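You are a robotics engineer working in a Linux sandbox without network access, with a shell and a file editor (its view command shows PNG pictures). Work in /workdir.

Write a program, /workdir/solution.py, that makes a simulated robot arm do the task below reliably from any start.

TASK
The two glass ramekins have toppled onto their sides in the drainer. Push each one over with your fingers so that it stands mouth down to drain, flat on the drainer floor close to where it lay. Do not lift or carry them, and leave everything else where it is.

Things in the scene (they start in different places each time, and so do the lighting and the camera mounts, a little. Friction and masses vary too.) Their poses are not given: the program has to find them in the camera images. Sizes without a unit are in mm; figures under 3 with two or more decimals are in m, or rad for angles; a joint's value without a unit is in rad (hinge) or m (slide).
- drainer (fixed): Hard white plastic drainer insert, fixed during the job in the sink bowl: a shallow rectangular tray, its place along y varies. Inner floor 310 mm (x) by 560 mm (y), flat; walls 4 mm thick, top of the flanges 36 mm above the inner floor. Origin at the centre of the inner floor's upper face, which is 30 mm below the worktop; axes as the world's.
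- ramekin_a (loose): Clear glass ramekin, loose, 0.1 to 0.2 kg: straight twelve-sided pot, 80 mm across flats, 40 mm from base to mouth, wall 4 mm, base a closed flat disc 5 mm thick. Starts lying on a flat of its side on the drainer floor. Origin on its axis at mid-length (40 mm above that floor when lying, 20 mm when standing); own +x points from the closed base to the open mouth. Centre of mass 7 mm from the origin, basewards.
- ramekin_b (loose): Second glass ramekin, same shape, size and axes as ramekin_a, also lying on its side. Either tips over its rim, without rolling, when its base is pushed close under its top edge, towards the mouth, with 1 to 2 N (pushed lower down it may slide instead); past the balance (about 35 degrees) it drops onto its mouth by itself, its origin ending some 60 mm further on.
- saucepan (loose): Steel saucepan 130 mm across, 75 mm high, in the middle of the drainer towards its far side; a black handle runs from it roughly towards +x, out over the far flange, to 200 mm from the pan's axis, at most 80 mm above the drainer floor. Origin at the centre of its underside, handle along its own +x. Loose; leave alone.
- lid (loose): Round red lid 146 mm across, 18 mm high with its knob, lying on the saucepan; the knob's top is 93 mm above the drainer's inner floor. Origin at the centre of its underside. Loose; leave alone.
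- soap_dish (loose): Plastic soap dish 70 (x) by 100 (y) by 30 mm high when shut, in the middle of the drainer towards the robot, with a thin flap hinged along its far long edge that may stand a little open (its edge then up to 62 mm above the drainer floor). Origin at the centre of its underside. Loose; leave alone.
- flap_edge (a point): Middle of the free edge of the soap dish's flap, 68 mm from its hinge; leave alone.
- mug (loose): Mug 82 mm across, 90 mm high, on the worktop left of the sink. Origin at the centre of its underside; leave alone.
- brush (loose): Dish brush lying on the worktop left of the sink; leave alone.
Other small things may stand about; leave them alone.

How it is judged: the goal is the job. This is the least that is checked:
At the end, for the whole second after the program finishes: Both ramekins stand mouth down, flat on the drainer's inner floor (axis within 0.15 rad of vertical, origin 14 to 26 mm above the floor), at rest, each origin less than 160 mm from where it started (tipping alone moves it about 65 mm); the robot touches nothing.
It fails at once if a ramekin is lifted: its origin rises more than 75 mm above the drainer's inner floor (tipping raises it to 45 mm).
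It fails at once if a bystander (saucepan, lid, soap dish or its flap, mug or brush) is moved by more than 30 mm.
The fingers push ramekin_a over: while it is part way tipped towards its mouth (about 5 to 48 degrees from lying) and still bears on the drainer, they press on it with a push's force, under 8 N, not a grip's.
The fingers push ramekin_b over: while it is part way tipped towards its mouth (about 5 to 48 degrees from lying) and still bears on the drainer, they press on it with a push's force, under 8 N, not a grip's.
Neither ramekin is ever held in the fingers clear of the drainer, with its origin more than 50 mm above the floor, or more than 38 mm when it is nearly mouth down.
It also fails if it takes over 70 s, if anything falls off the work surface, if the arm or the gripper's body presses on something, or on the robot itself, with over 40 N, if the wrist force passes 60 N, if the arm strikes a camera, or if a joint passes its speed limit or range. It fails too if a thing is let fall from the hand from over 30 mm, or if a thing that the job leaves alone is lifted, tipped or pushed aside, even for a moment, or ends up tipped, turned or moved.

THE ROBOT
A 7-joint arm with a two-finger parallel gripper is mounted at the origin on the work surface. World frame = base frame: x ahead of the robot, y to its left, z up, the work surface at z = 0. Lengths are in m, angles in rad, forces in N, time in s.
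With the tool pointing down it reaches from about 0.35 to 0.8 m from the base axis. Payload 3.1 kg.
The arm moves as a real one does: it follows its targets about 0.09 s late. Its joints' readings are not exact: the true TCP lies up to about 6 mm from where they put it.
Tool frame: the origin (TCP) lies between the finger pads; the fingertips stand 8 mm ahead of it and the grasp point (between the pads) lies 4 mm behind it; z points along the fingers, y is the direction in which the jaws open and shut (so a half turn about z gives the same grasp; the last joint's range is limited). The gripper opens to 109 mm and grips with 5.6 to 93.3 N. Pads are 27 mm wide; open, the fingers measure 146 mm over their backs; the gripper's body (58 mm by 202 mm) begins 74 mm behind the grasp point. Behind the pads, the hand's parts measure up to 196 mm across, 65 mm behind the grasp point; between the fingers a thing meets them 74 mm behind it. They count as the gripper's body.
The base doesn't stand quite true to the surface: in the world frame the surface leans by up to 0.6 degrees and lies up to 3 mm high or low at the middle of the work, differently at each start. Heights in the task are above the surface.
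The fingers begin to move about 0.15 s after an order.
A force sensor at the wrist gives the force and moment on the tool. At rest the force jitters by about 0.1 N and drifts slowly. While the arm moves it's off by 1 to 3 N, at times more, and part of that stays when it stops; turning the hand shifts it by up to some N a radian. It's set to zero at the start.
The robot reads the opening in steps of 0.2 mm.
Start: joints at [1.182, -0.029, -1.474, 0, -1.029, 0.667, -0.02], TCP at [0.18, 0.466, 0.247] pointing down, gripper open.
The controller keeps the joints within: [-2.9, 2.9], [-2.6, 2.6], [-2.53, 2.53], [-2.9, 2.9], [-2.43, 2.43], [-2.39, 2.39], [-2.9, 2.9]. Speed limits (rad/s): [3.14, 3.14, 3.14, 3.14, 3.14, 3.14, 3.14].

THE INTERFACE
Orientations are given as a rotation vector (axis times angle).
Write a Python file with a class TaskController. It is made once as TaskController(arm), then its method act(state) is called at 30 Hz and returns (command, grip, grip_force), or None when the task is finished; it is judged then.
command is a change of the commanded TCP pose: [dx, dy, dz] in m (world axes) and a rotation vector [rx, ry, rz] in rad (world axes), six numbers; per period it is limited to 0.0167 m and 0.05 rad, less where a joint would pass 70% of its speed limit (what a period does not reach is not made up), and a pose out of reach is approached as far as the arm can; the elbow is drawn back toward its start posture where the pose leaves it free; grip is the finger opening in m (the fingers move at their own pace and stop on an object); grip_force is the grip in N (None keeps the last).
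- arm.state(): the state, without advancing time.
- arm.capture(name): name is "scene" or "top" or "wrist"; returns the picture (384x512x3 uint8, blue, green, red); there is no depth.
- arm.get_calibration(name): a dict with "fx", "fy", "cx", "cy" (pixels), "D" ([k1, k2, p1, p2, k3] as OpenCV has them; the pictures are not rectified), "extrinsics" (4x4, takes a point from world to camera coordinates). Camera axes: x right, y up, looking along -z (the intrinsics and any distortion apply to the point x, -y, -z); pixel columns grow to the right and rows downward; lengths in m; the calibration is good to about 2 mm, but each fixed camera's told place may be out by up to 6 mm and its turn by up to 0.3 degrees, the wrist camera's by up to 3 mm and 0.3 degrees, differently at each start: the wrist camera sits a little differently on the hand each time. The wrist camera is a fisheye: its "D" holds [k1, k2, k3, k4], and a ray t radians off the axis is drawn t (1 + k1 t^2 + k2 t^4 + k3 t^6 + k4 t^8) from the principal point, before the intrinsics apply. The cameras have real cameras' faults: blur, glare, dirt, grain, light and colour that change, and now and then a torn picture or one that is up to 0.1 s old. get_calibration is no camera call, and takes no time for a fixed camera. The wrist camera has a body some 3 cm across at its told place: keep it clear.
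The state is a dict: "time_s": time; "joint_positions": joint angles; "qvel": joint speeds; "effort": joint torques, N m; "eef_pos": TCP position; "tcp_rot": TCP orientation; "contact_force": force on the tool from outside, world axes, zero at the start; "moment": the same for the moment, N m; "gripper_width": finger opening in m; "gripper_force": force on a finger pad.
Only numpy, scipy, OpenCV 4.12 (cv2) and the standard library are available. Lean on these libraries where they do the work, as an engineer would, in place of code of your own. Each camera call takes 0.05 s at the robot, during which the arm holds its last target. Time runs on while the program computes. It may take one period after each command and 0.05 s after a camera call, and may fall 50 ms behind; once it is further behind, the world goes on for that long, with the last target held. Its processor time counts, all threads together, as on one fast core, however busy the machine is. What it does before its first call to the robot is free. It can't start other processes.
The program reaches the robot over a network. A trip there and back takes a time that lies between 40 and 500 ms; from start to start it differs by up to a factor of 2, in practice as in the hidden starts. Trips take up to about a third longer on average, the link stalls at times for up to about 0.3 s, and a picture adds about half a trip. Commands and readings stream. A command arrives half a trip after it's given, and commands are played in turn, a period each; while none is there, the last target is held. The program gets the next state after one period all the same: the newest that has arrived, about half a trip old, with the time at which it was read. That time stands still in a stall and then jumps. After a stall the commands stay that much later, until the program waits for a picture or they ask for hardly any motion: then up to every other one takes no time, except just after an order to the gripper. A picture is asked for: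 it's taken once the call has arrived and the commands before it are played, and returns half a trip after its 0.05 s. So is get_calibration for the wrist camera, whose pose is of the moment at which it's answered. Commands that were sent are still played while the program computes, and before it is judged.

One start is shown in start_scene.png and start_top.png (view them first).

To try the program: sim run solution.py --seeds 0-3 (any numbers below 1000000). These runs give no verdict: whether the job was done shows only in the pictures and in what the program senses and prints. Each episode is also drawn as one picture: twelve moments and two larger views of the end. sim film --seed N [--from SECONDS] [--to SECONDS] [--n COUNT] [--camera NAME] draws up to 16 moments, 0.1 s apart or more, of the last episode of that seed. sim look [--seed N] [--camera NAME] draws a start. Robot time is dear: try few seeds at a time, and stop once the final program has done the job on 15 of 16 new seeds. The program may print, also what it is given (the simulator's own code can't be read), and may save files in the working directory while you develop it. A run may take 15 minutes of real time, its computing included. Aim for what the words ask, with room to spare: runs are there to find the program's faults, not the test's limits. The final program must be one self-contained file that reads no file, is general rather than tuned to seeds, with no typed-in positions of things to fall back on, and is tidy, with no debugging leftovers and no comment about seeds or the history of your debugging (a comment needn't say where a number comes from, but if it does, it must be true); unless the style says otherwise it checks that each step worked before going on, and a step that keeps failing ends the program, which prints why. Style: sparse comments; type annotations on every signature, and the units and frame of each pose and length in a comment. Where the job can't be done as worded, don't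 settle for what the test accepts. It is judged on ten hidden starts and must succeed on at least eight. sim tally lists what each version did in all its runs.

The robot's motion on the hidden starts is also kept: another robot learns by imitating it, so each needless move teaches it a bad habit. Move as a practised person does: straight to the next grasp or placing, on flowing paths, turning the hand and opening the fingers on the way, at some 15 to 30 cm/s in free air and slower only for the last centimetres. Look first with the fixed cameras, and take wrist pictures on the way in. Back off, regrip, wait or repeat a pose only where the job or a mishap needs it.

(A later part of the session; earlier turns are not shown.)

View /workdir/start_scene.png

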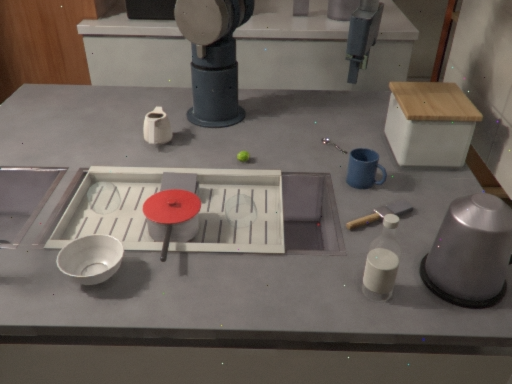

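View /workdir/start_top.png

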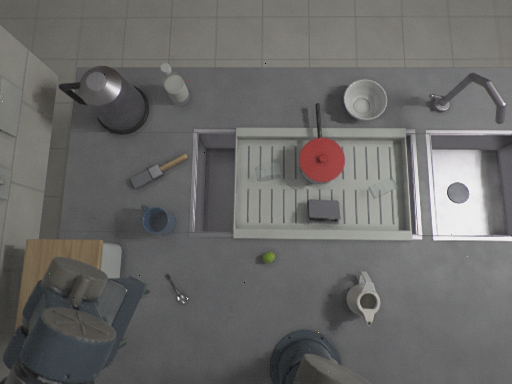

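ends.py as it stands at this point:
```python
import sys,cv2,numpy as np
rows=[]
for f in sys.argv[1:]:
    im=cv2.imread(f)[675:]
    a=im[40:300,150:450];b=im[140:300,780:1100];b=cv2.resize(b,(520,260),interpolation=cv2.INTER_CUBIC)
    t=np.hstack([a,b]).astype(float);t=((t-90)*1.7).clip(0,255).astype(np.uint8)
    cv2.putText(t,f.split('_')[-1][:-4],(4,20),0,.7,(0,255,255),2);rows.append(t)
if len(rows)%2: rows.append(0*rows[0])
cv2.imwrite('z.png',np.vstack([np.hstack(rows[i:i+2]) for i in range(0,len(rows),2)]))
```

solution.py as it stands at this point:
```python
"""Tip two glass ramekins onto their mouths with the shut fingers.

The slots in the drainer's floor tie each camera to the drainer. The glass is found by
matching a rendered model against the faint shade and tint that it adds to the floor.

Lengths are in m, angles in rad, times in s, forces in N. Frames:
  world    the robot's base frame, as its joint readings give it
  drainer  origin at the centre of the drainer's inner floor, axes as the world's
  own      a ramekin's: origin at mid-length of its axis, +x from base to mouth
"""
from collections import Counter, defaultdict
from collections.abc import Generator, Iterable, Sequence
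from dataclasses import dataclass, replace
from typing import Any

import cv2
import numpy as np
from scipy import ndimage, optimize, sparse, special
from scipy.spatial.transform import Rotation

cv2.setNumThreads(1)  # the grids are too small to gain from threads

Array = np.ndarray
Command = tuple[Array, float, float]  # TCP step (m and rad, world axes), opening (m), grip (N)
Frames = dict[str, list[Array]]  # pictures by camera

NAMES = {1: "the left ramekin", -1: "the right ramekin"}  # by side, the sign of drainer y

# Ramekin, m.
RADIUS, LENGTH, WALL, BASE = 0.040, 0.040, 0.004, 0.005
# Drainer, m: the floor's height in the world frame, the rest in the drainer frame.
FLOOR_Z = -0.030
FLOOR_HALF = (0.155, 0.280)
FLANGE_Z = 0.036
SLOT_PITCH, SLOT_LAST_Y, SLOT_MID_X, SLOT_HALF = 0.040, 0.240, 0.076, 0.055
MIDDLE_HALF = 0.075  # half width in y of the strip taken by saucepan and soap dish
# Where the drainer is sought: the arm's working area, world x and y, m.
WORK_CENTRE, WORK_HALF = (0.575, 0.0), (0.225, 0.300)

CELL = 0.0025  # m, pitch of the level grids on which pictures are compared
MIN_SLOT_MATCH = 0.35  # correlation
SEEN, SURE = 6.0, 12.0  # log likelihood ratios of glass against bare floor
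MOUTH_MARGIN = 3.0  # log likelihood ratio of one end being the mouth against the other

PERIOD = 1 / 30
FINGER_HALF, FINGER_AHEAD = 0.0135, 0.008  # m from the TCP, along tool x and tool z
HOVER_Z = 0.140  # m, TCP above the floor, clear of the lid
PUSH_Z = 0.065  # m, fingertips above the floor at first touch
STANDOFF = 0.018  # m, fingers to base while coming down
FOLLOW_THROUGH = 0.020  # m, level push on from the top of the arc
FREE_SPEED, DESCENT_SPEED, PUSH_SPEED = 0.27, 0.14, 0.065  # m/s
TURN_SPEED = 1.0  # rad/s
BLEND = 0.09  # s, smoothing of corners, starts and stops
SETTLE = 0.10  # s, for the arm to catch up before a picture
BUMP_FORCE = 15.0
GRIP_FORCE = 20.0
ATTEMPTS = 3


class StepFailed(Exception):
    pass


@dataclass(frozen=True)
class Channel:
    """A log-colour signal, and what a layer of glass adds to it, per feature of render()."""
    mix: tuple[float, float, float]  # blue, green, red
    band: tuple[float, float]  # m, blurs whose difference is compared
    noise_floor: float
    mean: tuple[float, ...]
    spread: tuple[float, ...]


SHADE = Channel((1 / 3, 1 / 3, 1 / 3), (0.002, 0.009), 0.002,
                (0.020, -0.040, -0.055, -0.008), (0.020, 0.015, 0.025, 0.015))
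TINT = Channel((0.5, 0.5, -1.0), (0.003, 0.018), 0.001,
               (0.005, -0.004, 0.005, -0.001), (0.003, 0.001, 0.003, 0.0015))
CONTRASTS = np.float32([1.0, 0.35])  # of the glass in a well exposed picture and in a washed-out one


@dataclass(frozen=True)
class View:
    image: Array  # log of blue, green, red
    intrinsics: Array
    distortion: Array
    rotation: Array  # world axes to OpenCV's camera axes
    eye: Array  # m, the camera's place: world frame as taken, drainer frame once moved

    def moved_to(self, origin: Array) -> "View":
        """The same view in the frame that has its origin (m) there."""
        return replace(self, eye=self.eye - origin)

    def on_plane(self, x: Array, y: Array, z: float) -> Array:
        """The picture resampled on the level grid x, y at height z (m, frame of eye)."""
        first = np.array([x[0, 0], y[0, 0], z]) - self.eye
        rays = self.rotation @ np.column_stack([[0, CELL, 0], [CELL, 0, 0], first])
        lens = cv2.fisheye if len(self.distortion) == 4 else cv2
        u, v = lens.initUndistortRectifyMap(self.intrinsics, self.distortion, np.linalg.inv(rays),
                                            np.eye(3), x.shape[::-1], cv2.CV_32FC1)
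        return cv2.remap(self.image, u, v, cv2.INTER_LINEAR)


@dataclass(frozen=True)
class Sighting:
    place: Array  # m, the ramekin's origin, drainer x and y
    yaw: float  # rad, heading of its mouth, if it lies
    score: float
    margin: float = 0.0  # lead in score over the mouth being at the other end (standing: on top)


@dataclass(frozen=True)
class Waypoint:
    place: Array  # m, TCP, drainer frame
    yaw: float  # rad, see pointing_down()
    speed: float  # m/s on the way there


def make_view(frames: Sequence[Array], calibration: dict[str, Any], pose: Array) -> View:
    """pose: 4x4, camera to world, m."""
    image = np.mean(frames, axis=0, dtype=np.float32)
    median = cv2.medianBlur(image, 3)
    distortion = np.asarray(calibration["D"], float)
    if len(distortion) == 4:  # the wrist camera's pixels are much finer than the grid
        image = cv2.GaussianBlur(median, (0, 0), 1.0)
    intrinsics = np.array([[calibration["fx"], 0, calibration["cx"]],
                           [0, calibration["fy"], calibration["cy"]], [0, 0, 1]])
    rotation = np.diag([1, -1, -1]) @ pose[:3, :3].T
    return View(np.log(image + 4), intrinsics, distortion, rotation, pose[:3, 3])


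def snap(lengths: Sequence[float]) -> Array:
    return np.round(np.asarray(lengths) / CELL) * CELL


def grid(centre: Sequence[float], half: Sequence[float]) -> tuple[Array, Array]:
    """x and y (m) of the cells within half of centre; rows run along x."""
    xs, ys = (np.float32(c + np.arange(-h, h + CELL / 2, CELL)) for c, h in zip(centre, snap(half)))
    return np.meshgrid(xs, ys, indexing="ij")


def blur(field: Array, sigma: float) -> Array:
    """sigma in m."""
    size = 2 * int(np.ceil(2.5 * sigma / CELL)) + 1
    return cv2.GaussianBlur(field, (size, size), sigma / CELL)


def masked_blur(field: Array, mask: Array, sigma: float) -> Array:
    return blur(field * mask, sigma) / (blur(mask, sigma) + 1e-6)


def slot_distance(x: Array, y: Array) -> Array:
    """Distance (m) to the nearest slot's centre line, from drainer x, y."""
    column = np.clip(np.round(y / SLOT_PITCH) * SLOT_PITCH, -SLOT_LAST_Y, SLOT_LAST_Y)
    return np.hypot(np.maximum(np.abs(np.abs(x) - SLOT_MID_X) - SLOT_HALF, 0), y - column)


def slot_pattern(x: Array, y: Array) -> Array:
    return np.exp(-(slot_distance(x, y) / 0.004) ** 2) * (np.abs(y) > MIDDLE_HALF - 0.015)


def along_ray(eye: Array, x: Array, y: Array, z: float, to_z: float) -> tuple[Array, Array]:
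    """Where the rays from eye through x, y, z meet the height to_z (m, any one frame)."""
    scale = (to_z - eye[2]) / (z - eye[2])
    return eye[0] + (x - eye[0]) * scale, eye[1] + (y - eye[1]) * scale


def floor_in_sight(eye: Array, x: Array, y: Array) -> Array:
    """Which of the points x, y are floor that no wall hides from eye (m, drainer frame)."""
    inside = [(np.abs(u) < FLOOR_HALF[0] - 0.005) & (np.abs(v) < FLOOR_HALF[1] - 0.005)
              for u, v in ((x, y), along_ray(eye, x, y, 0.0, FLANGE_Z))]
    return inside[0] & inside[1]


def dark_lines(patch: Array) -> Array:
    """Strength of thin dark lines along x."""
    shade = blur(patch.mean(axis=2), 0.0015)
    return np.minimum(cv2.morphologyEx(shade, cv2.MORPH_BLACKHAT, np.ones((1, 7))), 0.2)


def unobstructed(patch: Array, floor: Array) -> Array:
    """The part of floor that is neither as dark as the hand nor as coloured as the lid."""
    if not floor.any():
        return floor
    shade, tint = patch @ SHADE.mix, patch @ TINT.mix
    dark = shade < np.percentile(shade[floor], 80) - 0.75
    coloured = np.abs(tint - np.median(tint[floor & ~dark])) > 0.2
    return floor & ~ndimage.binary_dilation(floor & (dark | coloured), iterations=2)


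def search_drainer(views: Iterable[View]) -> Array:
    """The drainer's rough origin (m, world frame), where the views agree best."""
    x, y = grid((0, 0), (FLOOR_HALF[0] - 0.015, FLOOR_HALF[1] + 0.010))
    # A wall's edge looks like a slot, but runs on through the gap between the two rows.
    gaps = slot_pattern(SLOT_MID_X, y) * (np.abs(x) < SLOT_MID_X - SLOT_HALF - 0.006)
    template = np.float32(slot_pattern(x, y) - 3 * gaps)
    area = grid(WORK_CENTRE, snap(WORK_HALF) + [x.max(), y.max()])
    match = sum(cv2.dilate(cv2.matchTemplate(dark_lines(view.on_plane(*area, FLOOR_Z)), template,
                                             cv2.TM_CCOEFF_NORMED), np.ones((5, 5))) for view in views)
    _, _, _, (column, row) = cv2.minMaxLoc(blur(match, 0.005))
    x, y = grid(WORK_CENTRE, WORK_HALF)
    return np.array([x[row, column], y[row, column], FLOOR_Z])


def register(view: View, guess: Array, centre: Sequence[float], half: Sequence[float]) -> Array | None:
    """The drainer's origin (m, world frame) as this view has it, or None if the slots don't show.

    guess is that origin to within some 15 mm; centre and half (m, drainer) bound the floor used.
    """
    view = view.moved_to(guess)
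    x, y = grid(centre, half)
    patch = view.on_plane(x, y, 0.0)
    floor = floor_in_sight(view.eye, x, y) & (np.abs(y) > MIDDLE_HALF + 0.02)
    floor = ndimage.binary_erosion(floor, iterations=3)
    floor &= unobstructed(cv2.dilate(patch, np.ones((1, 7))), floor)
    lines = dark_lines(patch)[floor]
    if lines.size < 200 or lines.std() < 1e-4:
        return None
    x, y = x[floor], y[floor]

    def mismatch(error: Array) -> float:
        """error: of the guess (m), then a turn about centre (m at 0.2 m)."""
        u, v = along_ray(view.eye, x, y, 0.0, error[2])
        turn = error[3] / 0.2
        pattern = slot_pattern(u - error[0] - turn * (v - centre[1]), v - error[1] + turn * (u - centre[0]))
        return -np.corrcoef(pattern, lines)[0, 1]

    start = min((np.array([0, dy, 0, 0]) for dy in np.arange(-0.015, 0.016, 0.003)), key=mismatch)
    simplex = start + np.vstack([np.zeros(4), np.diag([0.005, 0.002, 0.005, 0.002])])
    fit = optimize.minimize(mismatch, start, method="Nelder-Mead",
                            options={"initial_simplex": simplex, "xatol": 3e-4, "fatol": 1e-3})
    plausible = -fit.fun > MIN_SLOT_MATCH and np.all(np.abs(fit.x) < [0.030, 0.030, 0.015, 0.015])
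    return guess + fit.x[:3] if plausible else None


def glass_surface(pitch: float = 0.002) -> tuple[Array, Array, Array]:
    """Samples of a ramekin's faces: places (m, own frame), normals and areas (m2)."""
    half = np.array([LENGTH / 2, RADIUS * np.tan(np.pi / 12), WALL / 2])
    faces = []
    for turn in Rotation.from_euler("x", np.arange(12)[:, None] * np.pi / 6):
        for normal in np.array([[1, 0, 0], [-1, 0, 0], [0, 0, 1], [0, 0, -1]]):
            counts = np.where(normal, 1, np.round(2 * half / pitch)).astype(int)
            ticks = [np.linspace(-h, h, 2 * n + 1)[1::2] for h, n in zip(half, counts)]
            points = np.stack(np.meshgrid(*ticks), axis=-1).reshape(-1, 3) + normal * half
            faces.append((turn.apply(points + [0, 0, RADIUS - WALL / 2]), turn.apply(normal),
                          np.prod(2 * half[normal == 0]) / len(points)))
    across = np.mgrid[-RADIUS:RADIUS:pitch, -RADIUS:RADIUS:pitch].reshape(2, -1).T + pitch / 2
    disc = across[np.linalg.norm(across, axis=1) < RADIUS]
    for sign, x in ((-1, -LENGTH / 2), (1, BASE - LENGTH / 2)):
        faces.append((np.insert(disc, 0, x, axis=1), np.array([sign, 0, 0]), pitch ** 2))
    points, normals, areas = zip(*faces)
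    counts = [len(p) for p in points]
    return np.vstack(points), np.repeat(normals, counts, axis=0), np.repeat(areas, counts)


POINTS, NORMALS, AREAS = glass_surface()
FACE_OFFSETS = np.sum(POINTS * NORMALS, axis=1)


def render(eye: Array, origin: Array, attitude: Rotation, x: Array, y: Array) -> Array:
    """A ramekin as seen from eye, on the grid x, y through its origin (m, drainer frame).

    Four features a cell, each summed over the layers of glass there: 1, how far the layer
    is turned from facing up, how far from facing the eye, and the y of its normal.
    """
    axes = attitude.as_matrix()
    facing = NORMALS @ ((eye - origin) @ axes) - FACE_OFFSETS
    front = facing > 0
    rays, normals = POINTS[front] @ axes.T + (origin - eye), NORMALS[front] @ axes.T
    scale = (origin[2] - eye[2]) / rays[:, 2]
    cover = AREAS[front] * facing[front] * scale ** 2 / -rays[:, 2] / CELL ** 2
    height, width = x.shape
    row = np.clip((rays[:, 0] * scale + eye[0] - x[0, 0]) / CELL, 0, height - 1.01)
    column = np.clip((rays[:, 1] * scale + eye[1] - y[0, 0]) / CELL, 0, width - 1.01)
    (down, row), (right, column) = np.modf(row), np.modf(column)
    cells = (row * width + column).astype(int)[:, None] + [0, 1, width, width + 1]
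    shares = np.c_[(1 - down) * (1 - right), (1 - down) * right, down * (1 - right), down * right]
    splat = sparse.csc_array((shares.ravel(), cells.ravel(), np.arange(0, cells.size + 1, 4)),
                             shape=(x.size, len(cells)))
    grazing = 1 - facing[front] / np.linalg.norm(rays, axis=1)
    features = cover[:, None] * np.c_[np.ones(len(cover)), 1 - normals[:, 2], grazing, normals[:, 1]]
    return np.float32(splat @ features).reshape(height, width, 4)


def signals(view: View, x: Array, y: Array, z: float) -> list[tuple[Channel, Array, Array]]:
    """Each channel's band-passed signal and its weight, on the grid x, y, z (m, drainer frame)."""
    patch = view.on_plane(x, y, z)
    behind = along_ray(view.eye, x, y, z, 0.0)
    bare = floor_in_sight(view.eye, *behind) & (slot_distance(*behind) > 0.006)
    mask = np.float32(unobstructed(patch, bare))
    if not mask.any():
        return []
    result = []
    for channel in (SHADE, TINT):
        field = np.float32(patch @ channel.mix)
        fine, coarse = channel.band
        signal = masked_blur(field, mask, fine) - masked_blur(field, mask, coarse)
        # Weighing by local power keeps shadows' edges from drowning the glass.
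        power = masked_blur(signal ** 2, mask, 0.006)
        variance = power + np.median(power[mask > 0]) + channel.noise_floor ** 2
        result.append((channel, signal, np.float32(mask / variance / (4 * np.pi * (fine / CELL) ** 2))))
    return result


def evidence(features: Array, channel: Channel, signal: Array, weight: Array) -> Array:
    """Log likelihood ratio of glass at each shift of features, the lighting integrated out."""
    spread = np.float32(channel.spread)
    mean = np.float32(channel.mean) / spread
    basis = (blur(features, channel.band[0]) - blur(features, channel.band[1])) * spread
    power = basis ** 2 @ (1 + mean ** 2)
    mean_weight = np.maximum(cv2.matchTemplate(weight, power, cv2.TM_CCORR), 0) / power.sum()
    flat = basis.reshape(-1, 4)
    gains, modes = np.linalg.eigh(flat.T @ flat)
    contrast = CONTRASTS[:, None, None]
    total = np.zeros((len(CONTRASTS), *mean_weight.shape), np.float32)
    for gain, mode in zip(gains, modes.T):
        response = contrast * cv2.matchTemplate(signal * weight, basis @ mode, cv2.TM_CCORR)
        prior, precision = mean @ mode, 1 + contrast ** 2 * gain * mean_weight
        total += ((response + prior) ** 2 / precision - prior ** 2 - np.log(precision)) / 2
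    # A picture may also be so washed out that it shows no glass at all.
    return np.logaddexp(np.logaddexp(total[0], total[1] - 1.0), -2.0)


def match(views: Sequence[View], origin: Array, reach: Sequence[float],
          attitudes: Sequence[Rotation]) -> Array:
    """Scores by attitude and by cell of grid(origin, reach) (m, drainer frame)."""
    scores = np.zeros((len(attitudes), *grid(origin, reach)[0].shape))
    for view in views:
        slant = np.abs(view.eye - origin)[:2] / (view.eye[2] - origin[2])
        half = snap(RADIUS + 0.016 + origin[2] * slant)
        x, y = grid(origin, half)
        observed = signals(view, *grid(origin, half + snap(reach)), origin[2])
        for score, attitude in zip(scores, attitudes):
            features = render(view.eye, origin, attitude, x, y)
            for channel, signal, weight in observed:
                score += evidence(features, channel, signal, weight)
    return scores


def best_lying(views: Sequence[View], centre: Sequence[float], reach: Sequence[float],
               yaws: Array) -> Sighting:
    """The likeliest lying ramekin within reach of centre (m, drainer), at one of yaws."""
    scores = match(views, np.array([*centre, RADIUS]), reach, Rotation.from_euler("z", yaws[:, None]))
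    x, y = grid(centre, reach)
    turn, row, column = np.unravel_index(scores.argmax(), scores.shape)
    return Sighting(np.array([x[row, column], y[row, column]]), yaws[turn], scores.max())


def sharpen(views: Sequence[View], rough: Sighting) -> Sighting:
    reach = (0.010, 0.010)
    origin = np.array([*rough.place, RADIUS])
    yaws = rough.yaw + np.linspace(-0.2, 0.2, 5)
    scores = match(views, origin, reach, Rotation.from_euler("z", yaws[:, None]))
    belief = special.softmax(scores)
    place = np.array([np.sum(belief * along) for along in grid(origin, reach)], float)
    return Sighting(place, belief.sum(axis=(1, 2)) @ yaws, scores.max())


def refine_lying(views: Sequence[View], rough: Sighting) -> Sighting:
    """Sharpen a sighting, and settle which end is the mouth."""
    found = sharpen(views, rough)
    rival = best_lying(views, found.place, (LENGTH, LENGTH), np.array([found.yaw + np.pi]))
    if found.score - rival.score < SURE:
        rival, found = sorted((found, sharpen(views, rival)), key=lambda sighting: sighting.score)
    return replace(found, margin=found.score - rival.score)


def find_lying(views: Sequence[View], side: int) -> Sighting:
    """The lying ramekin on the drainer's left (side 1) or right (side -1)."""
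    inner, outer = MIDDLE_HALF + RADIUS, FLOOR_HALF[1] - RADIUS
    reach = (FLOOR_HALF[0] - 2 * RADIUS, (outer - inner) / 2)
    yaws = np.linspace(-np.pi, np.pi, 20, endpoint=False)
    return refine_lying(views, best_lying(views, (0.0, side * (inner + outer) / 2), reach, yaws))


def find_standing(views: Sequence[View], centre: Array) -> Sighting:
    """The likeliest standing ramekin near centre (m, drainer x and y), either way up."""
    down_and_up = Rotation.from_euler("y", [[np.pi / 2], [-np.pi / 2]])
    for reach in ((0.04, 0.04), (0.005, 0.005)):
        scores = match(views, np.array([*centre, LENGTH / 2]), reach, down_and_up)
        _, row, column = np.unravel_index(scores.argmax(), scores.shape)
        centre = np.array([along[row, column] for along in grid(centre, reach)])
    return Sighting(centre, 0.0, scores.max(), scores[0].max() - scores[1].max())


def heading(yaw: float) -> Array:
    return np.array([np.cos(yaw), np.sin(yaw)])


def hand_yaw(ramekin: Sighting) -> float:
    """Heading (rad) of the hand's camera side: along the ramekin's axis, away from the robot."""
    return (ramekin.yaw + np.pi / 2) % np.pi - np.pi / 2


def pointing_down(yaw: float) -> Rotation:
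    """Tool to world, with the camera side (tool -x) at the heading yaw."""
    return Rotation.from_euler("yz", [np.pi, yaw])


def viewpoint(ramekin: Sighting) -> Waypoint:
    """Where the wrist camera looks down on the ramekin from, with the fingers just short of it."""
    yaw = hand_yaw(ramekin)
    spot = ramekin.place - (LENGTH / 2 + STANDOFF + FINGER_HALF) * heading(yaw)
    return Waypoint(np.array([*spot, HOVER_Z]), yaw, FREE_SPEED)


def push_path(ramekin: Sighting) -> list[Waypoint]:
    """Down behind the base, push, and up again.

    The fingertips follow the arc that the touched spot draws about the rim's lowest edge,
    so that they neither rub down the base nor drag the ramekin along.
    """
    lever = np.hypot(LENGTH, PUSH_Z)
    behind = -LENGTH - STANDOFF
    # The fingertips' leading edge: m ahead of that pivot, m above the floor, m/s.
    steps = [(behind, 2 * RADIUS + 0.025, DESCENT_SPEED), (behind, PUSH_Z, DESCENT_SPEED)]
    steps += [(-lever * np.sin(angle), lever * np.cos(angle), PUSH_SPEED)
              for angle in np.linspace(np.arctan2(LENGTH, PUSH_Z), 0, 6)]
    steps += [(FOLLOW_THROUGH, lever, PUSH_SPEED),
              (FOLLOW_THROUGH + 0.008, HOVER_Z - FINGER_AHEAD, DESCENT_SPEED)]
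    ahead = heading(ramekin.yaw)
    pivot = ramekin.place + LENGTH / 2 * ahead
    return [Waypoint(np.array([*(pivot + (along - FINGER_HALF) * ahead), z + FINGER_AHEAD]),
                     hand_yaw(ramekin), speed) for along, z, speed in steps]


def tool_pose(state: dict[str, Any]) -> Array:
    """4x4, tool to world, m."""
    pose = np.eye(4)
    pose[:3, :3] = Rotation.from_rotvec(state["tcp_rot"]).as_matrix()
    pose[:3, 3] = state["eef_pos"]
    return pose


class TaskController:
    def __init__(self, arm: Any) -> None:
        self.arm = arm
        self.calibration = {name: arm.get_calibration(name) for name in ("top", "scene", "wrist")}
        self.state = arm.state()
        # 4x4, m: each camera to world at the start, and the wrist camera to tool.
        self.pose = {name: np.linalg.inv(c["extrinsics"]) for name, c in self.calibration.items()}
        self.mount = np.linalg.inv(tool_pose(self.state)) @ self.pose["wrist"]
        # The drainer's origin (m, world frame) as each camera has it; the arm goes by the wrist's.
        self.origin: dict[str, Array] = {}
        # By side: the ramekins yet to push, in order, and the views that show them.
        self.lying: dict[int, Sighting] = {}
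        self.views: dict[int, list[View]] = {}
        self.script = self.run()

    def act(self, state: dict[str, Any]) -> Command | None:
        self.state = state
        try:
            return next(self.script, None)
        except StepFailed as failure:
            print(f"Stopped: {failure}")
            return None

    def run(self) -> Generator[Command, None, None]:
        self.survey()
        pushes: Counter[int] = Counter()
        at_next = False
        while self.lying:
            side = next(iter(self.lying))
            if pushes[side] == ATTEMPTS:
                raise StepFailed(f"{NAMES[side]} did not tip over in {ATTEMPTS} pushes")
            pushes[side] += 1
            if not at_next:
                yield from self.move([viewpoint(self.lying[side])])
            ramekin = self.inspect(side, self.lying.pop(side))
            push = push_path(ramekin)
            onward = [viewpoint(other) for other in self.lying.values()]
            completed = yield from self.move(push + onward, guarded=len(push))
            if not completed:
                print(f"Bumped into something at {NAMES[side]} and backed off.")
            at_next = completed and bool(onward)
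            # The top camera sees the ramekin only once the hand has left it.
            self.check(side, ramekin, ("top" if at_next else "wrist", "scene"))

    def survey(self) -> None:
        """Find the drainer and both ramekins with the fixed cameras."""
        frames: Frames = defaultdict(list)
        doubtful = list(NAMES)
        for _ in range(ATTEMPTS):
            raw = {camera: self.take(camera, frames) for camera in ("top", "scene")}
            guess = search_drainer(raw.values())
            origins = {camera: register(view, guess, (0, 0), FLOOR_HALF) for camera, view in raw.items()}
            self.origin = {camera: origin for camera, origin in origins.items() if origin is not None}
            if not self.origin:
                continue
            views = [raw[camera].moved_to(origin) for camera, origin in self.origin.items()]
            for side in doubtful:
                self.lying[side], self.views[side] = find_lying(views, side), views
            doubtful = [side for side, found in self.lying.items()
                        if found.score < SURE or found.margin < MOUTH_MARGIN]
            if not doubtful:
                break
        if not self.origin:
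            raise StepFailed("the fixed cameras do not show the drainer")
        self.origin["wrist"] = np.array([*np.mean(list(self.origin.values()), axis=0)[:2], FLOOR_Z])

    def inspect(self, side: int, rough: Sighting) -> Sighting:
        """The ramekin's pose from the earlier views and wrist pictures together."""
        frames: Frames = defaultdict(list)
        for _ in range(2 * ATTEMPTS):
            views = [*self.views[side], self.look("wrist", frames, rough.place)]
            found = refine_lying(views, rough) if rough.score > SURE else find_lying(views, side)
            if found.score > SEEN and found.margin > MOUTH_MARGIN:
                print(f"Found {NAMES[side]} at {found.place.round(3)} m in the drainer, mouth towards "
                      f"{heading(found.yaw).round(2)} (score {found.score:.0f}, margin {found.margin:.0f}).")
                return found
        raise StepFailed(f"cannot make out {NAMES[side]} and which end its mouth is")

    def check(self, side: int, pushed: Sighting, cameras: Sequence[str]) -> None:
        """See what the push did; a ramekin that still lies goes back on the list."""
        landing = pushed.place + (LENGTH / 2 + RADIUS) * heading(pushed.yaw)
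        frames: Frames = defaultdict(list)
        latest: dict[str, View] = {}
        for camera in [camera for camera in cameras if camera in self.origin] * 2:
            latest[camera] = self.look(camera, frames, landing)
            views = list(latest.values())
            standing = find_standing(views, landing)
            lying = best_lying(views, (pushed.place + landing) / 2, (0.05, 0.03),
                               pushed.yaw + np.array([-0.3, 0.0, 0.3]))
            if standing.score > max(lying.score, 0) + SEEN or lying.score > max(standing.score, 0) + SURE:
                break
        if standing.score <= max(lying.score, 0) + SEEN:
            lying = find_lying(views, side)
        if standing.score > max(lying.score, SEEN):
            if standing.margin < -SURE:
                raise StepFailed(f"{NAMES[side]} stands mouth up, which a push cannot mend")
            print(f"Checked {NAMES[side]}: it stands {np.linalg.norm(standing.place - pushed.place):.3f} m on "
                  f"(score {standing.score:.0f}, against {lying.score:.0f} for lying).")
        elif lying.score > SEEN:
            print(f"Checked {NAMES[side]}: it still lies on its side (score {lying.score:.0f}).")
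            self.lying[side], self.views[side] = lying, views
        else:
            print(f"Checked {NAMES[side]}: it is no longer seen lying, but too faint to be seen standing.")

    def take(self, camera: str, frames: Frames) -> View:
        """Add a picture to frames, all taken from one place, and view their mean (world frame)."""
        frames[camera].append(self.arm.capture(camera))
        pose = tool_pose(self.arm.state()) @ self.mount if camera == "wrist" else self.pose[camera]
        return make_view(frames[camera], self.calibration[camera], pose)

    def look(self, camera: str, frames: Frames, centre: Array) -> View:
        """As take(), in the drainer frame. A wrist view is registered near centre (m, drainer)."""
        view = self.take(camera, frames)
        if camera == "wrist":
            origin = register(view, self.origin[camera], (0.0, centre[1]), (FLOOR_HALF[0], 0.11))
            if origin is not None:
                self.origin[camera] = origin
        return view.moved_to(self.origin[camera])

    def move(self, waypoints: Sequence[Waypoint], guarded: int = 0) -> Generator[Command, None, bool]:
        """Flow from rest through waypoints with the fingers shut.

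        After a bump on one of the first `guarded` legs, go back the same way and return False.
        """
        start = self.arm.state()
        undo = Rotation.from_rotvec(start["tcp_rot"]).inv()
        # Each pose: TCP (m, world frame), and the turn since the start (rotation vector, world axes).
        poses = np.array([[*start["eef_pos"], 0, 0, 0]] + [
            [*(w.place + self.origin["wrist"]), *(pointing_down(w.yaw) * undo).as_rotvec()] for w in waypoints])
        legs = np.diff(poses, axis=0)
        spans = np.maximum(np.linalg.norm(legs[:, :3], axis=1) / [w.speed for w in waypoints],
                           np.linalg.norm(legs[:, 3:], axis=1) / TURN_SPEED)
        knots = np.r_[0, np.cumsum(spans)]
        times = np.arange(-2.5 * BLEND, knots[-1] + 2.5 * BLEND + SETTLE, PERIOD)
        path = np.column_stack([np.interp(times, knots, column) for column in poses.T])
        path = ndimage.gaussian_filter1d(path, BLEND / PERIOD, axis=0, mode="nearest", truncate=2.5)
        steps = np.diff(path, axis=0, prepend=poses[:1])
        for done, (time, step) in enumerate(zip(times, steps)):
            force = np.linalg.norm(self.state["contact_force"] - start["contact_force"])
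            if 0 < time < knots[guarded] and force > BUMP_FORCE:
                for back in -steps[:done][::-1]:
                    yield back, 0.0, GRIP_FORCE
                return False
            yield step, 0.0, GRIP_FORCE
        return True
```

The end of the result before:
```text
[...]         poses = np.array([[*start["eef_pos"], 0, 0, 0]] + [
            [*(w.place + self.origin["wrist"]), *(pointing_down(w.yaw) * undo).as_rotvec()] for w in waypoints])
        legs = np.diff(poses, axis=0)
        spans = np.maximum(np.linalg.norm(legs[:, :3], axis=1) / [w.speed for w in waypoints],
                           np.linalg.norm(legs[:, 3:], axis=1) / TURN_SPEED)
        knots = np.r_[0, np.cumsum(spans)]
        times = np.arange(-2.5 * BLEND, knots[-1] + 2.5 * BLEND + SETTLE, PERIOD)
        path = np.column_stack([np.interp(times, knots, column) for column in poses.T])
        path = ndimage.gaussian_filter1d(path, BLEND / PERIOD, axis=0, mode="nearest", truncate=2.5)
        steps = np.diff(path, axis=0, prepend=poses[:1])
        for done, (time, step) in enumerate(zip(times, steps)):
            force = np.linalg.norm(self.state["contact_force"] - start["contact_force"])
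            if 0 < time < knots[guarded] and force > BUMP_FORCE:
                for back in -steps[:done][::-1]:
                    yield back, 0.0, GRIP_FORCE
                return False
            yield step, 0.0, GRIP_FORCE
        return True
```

```bash
cd /workdir; python3 - <<'E'
s=open('solution.py').read()
s=s.replace("    median = cv2.medianBlur(image, 3)\n","").replace("cv2.GaussianBlur(median,","cv2.GaussianBlur(cv2.medianBlur(image, 3),")
s=s.replace('''    match = sum(cv2.dilate(cv2.matchTemplate(dark_lines(view.on_plane(*area, FLOOR_Z)), template,
                                             cv2.TM_CCOEFF_NORMED), np.ones((5, 5))) for view in views)
    _, _, _, (column, row) = cv2.minMaxLoc(blur(match, 0.005))
''','''    fits = [cv2.matchTemplate(dark_lines(view.on_plane(*area, FLOOR_Z)), template, cv2.TM_CCOEFF_NORMED)
            for view in views]
    agreement = sum(cv2.dilate(fit, np.ones((5, 5))) for fit in fits)  # the calibrations differ a little
    _, _, _, (column, row) = cv2.minMaxLoc(blur(agreement, 0.005))
''')
s=s.replace('''def snap(lengths: Sequence[float]) -> Array:
''','''def snap(lengths: Sequence[float]) -> Array:
    """Lengths (m) rounded to whole cells."""
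''')
s=s.replace('''def slot_pattern(x: Array, y: Array) -> Array:
''','''def slot_pattern(x: Array, y: Array) -> Array:
    """1 on the slots either side of the middle, 0 away from them (m, drainer frame)."""
''')
s=s.replace("def masked_blur(field: Array, mask: Array, sigma: float) -> Array:\n","def masked_blur(field: Array, mask: Array, sigma: float) -> Array:\n    \"\"\"Blur (sigma in m) from the cells in mask alone.\"\"\"\n")
s=s.replace("BUMP_FORCE = 15.0\nGRIP_FORCE = 20.0","BUMP_FORCE = 15.0  # N, change in the wrist force\nGRIP_FORCE = 20.0  # N, holds the fingers shut")
open('solution.py','w').write(s)
E
sim run solution.py --seeds 100-107 | tee run1.txt; python3 ends.py $(grep drawn run1.txt | awk '{print $NF}')
```

View /workdir/z.png

```text
seed 100: ran (13.37 s, 0.98 s of it while the program computed)
  peaks (forces smoothed over 0.04 s; joint_speed as a share of its limit): {'wrist_N': 2.46, 'joint_speed': 0.17}
  printed:
    Found the left ramekin at [0.038 0.182] m in the drainer, mouth towards [0.92 0.4 ] (score 33, margin 11).
    Checked the left ramekin: it stands 0.061 m on (score 16, against 3 for lying).
    Found the right ramekin at [ 0.014 -0.191] m in the drainer, mouth towards [ 0.98 -0.19] (score 43, margin 23).
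    Checked the right ramekin: it stands 0.062 m on (score 10, against 3 for lying).
seed 101: ran (13.32 s, 0.89 s of it while the program computed)
  peaks (forces smoothed over 0.04 s; joint_speed as a share of its limit): {'wrist_N': 2.42, 'joint_speed': 0.18}
  printed:
    Found the left ramekin at [-0.017  0.196] m in the drainer, mouth towards [0.98 0.21] (score 46, margin 20).
    Checked the left ramekin: it stands 0.065 m on (score 22, against 6 for lying).
    Found the right ramekin at [ 0.035 -0.19 ] m in the drainer, mouth towards [ 1.   -0.09] (score 34, margin 21).
    Checked the right ramekin: it stands 0.062 m on (score 16, against 5 for lying).
seed 102: ran (13.13 s, 1.02 s of it while the program computed)
  peaks (forces smoothed over 0.04 s; joint_speed as a share of its limit): {'wrist_N': 2.37, 'joint_speed': 0.21}
  printed:
    Found the left ramekin at [0.013 0.175] m in the drainer, mouth towards [ 0.98 -0.18] (score 67, margin 15).
    Checked the left ramekin: it stands 0.067 m on (score 24, against 7 for lying).
    Found the right ramekin at [ 0.039 -0.19 ] m in the drainer, mouth towards [1.   0.09] (score 47, margin 14).
    Checked the right ramekin: it stands 0.063 m on (score 12, against 3 for lying).
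seed 103: ran (14.5 s, 0.99 s of it while the program computed)
  peaks (forces smoothed over 0.04 s; joint_speed as a share of its limit): {'wrist_N': 2.44, 'joint_speed': 0.18}
  printed:
    Found the left ramekin at [0.025 0.159] m in the drainer, mouth towards [0.99 0.16] (score 49, margin 14).
    Checked the left ramekin: it stands 0.065 m on (score 22, against 6 for lying).
    Found the right ramekin at [ 0.015 -0.18 ] m in the drainer, mouth towards [0.98 0.22] (score 39, margin 14).
    Checked the right ramekin: it stands 0.065 m on (score 18, against 6 for lying).
seed 104: ran (13.2 s, 0.88 s of it while the program computed)
  peaks (forces smoothed over 0.04 s; joint_speed as a share of its limit): {'wrist_N': 2.38, 'joint_speed': 0.19}
  printed:
    Found the left ramekin at [-0.01   0.188] m in the drainer, mouth towards [ 1.   -0.09] (score 68, margin 14).
    Checked the left ramekin: it stands 0.065 m on (score 26, against 4 for lying).
    Found the right ramekin at [ 0.011 -0.163] m in the drainer, mouth towards [1.   0.06] (score 74, margin 28).
    Checked the right ramekin: it stands 0.063 m on (score 14, against 1 for lying).
seed 105: ran (13.85 s, 0.88 s of it while the program computed)
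  peaks (forces smoothed over 0.04 s; joint_speed as a share of its limit): {'wrist_N': 3.87, 'joint_speed': 0.17}
  printed:
    Found the left ramekin at [-0.008  0.163] m in the drainer, mouth towards [0.98 0.21] (score 59, margin 26).
    Checked the left ramekin: it stands 0.063 m on (score 19, against 7 for lying).
    Found the right ramekin at [ 0.008 -0.188] m in the drainer, mouth towards [1.   0.07] (score 55, margin 32).
    Checked the right ramekin: it stands 0.063 m on (score 11, against 2 for lying).
seed 106: ran (14.62 s, 0.87 s of it while the program computed)
  peaks (forces smoothed over 0.04 s; joint_speed as a share of its limit): {'wrist_N': 5.66, 'joint_speed': 0.18}
  printed:
    Found the left ramekin at [0.036 0.16 ] m in the drainer, mouth towards [ 0.97 -0.26] (score 61, margin 20).
    Checked the left ramekin: it stands 0.062 m on (score 12, against 3 for lying).
    Found the right ramekin at [-0.015 -0.197] m in the drainer, mouth towards [ 0.92 -0.4 ] (score 55, margin 28).
    Checked the right ramekin: it stands 0.060 m on (score 15, against 3 for lying).
seed 107: ran (14.21 s, 1.14 s of it while the program computed)
  peaks (forces smoothed over 0.04 s; joint_speed as a share of its limit): {'wrist_N': 5.51, 'joint_speed': 0.34}
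  printed:
    Found the left ramekin at [-0.001  0.159] m in the drainer, mouth towards [ 0.95 -0.3 ] (score 46, margin 11).
    Checked the left ramekin: it stands 0.066 m on (score 18, against 3 for lying).
    Found the right ramekin at [-0.026 -0.163] m in the drainer, mouth towards [0.91 0.41] (score 60, margin 11).
    Checked the right ramekin: it stands 0.061 m on (score 18, against 4 for lying).
seed 100 drawn, picture: /workdir/pics/film_22_100.png
seed 101 drawn, picture: /workdir/pics/film_22_101.png
seed 102 drawn, picture: /workdir/pics/film_22_102.png
seed 103 drawn, picture: /workdir/pics/film_22_103.png
seed 104 drawn, picture: /workdir/pics/film_22_104.png
seed 105 drawn, picture: /workdir/pics/film_22_105.png
seed 106 drawn, picture: /workdir/pics/film_22_106.png
seed 107 drawn, picture: /workdir/pics/film_22_107.png
8 run
```

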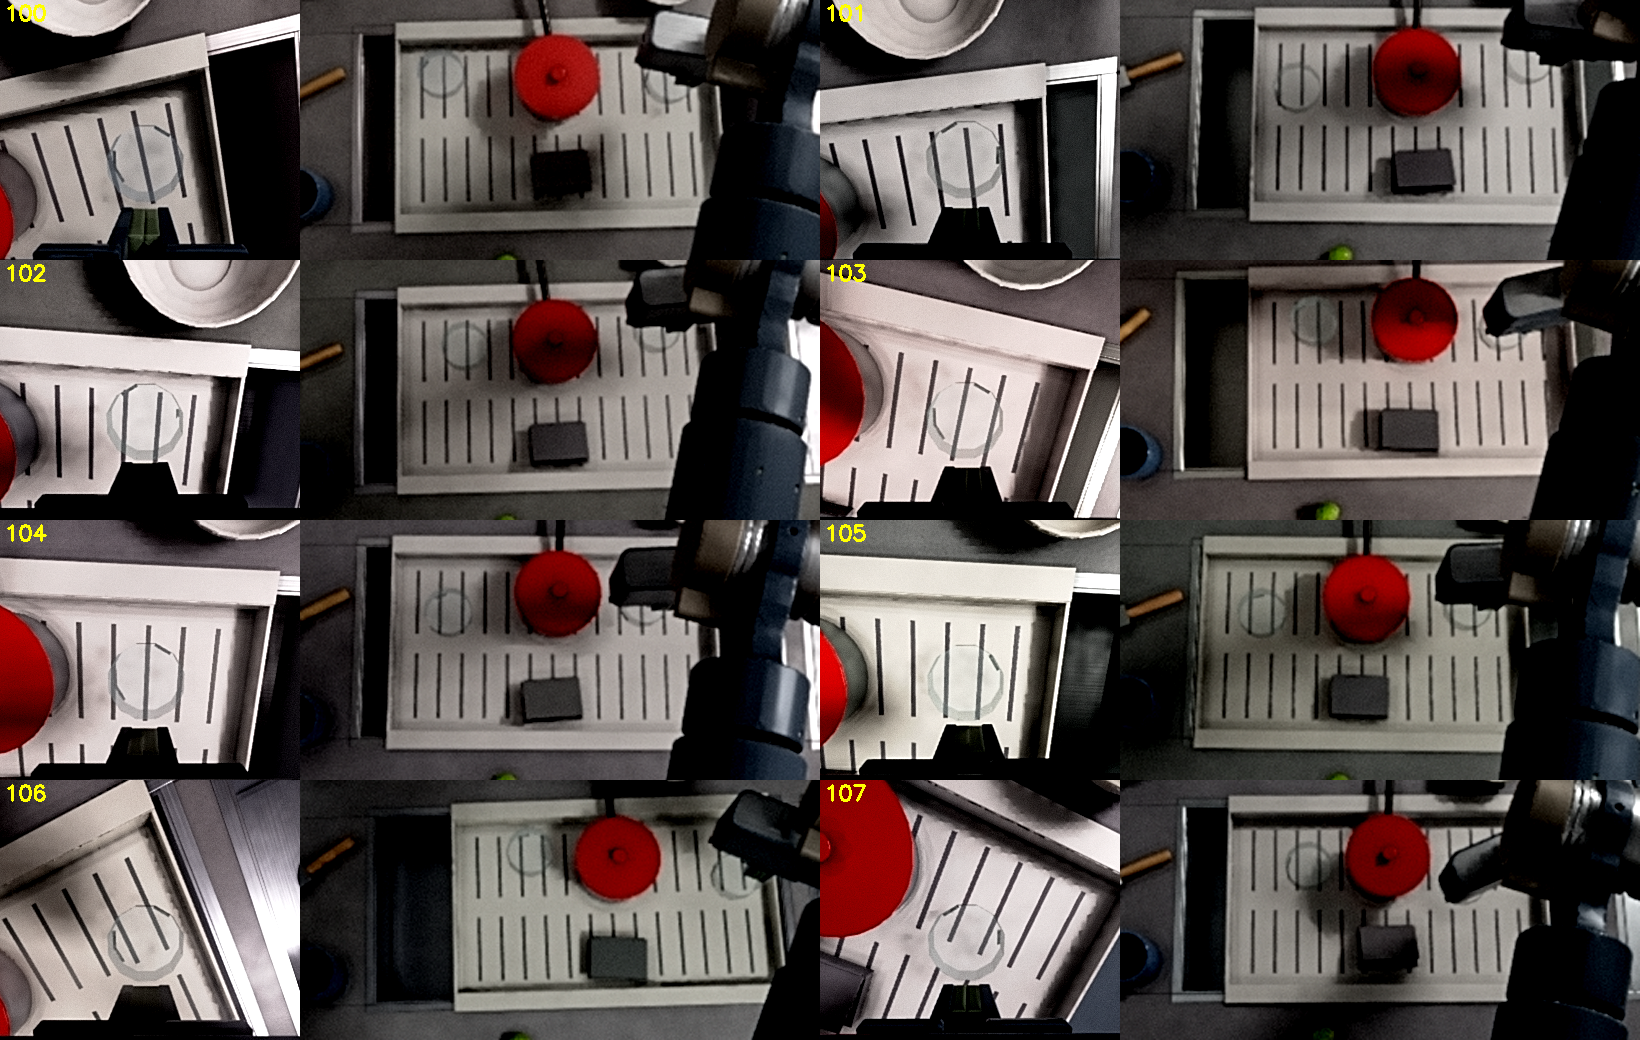

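```bash
cd /workdir; sim run solution.py --seeds 108-115 | tee run2.txt | grep -v drawn; python3 ends.py $(grep drawn run2.txt | awk '{print $NF}'); p=$(sim film --seed 107 --from 4.8 --to 8.6 --n 16 --camera wrist | awk '{print $NF}'); cp $p z1.png; sim tally
```

View /workdir/z.png

View /workdir/z1.png

```text
seed 108: ran (12.86 s, 0.95 s of it while the program computed)
  peaks (forces smoothed over 0.04 s; joint_speed as a share of its limit): {'wrist_N': 2.38, 'joint_speed': 0.22}
  printed:
    Found the left ramekin at [-0.021  0.158] m in the drainer, mouth towards [1.   0.09] (score 62, margin 16).
    Checked the left ramekin: it stands 0.065 m on (score 25, against 10 for lying).
    Found the right ramekin at [-0.005 -0.172] m in the drainer, mouth towards [0.94 0.35] (score 70, margin 15).
    Checked the right ramekin: it stands 0.060 m on (score 22, against 3 for lying).
seed 109: ran (12.74 s, 0.83 s of it while the program computed)
  peaks (forces smoothed over 0.04 s; joint_speed as a share of its limit): {'wrist_N': 2.4, 'joint_speed': 0.17}
  printed:
    Found the left ramekin at [0.007 0.165] m in the drainer, mouth towards [1. 0.] (score 49, margin 24).
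    Checked the left ramekin: it stands 0.065 m on (score 12, against 2 for lying).
    Found the right ramekin at [ 0.003 -0.155] m in the drainer, mouth towards [1.   0.03] (score 61, margin 32).
    Checked the right ramekin: it stands 0.062 m on (score 13, against 4 for lying).
seed 110: ran (13.45 s, 0.85 s of it while the program computed)
  peaks (forces smoothed over 0.04 s; joint_speed as a share of its limit): {'wrist_N': 2.39, 'joint_speed': 0.17}
  printed:
    Found the left ramekin at [-0.022  0.194] m in the drainer, mouth towards [0.98 0.21] (score 59, margin 18).
    Checked the left ramekin: it stands 0.065 m on (score 22, against 3 for lying).
    Found the right ramekin at [-0.033 -0.18 ] m in the drainer, mouth towards [ 0.98 -0.21] (score 35, margin 18).
    Checked the right ramekin: it stands 0.063 m on (score 18, against 4 for lying).
seed 111: ran (13.52 s, 1.12 s of it while the program computed)
  peaks (forces smoothed over 0.04 s; joint_speed as a share of its limit): {'wrist_N': 2.69, 'joint_speed': 0.18}
  printed:
    Found the left ramekin at [0.02  0.161] m in the drainer, mouth towards [0.89 0.45] (score 27, margin 10).
    Checked the left ramekin: it stands 0.067 m on (score 13, against 1 for lying).
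    Found the right ramekin at [-0.022 -0.19 ] m in the drainer, mouth towards [0.99 0.16] (score 34, margin 12).
    Checked the right ramekin: it stands 0.065 m on (score 20, against 5 for lying).
seed 112: ran (12.94 s, 0.89 s of it while the program computed)
  peaks (forces smoothed over 0.04 s; joint_speed as a share of its limit): {'wrist_N': 2.27, 'joint_speed': 0.29}
  printed:
    Found the left ramekin at [-0.035  0.177] m in the drainer, mouth towards [ 0.97 -0.22] (score 42, margin 19).
    Checked the left ramekin: it stands 0.063 m on (score 8, against -1 for lying).
    Found the right ramekin at [-0.016 -0.168] m in the drainer, mouth towards [0.95 0.31] (score 51, margin 16).
    Checked the right ramekin: it stands 0.062 m on (score 20, against 5 for lying).
seed 113: ran (13.77 s, 0.91 s of it while the program computed)
  peaks (forces smoothed over 0.04 s; joint_speed as a share of its limit): {'wrist_N': 2.38, 'joint_speed': 0.18}
  printed:
    Found the left ramekin at [-0.003  0.2  ] m in the drainer, mouth towards [0.99 0.11] (score 36, margin 15).
    Checked the left ramekin: it stands 0.065 m on (score 14, against 5 for lying).
    Found the right ramekin at [-0.037 -0.169] m in the drainer, mouth towards [ 0.95 -0.31] (score 32, margin 23).
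    Checked the right ramekin: it stands 0.059 m on (score 10, against -0 for lying).
seed 114: ran (13.79 s, 0.98 s of it while the program computed)
  peaks (forces smoothed over 0.04 s; joint_speed as a share of its limit): {'wrist_N': 2.51, 'joint_speed': 0.18}
  printed:
    Found the left ramekin at [0.008 0.185] m in the drainer, mouth towards [1. 0.] (score 53, margin 17).
    Checked the left ramekin: it stands 0.065 m on (score 15, against 2 for lying).
    Found the right ramekin at [ 0.03  -0.194] m in the drainer, mouth towards [ 0.9  -0.43] (score 39, margin 12).
    Checked the right ramekin: it stands 0.061 m on (score 14, against 1 for lying).
seed 115: ran (13.75 s, 1.01 s of it while the program computed)
  peaks (forces smoothed over 0.04 s; joint_speed as a share of its limit): {'wrist_N': 2.35, 'joint_speed': 0.22}
  printed:
    Found the left ramekin at [-0.04  0.16] m in the drainer, mouth towards [ 0.95 -0.31] (score 33, margin 11).
    Checked the left ramekin: it stands 0.062 m on (score 18, against 8 for lying).
    Found the right ramekin at [-0.024 -0.18 ] m in the drainer, mouth towards [ 1.   -0.09] (score 47, margin 17).
    Checked the right ramekin: it stands 0.060 m on (score 15, against 5 for lying).
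8 run
version 1, probe.py: 1 runs, on seeds 0; peak wrist force 1 N, highest fall 0 mm, largest shift of a thing to be left alone 0 mm
version 2, collect.py: 2 runs, on seeds 0-1; peak wrist force 7 N, highest fall 0 mm, largest shift of a thing to be left alone 0 mm
version 3, dev.py: 2 runs, on seeds 0-1; peak wrist force 2 N, highest fall 5 mm, largest shift of a thing to be left alone 0 mm
version 4, dev.py: 4 runs, on seeds 0,11,29,36; peak wrist force 5 N, highest fall 6 mm, largest shift of a thing to be left alone 0 mm
version 5, dev.py: 3 runs, on seeds 2-4; peak wrist force 4 N, highest fall 6 mm, largest shift of a thing to be left alone 0 mm
version 6, dev2.py: 1 runs, on seeds 5; peak wrist force 3 N, highest fall 7 mm, largest shift of a thing to be left alone 0 mm
version 7, dev2.py: 1 runs, on seeds 6; peak wrist force 3 N, highest fall 6 mm, largest shift of a thing to be left alone 0 mm
version 8, solution.py as it stands: 16 runs, on seeds 100-115; peak wrist force 6 N, highest fall 7 mm, largest shift of a thing to be left alone 0 mm
```

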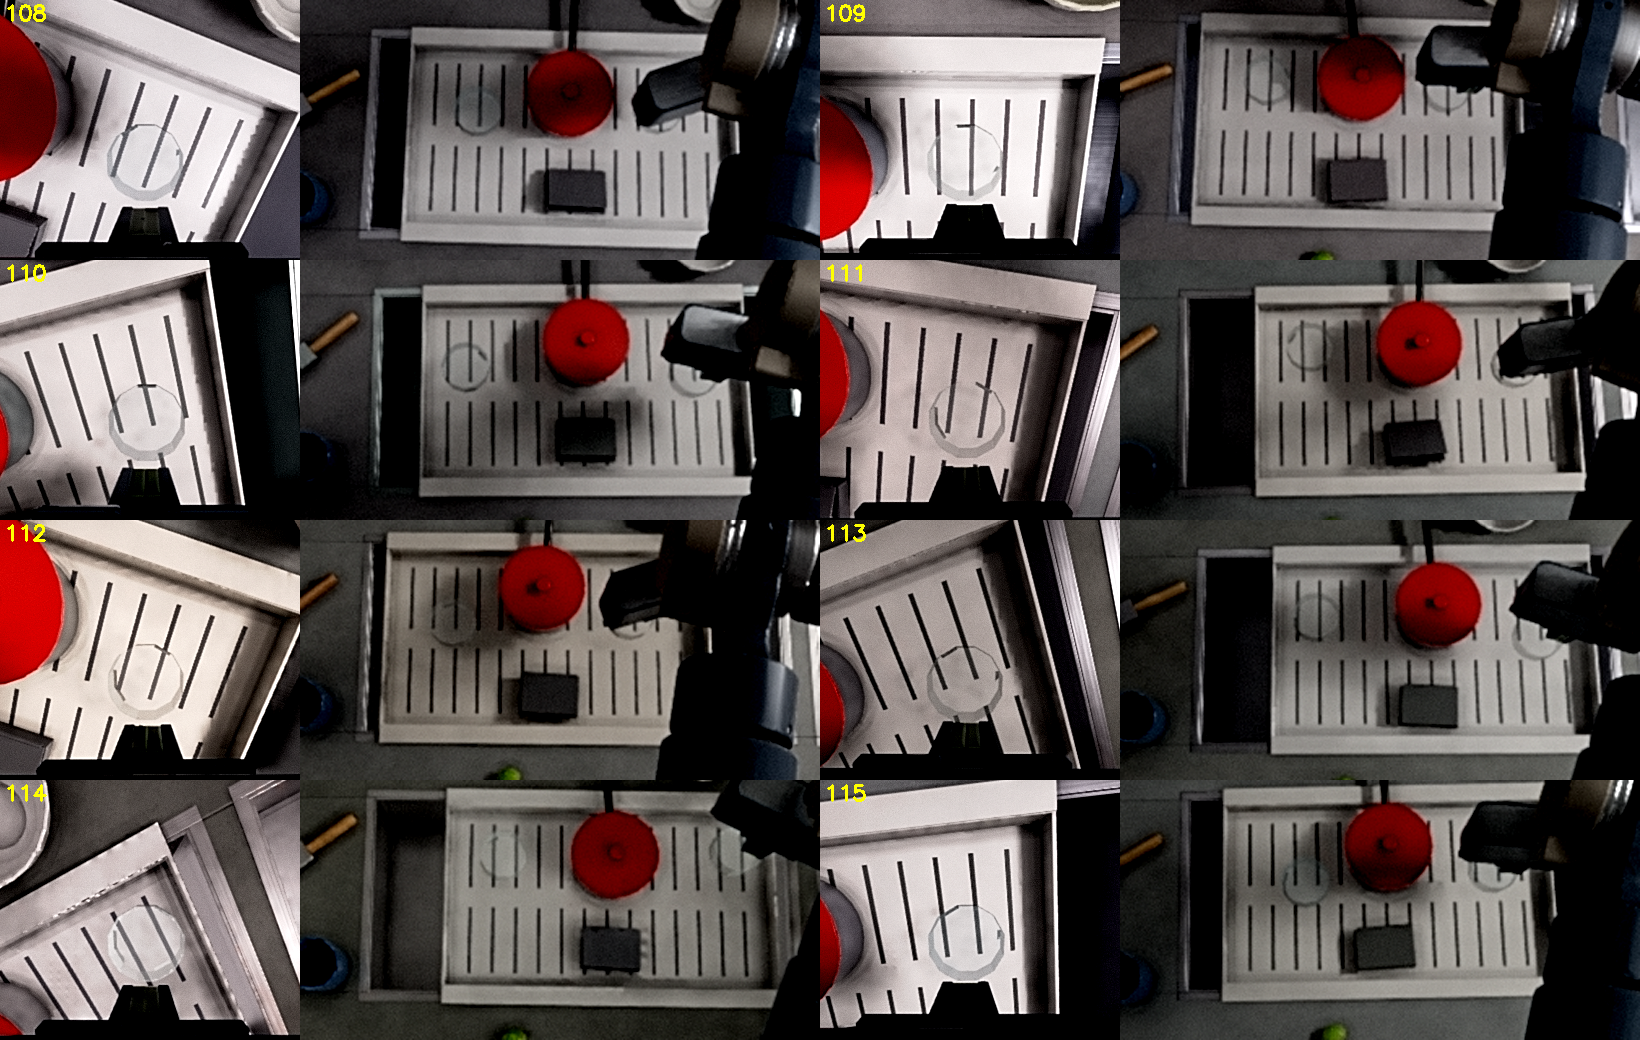

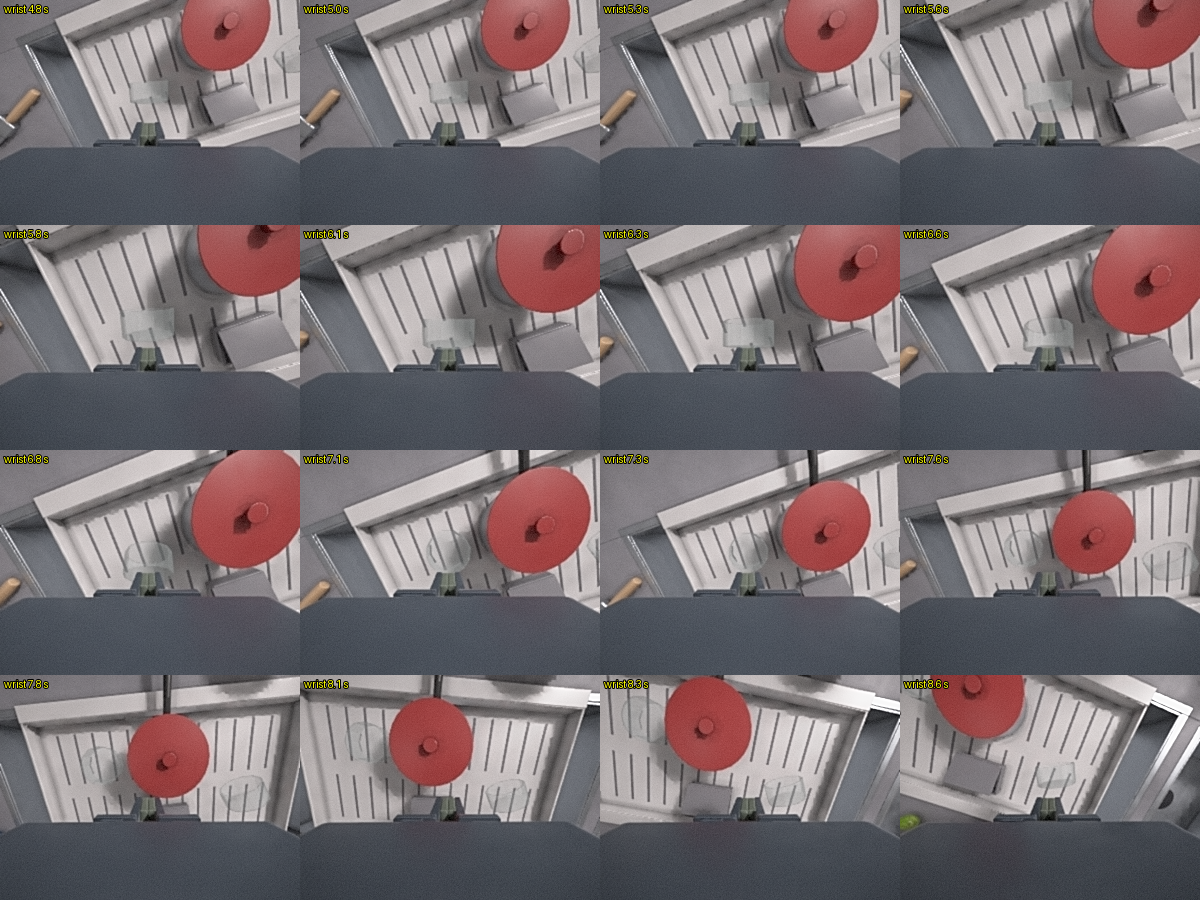

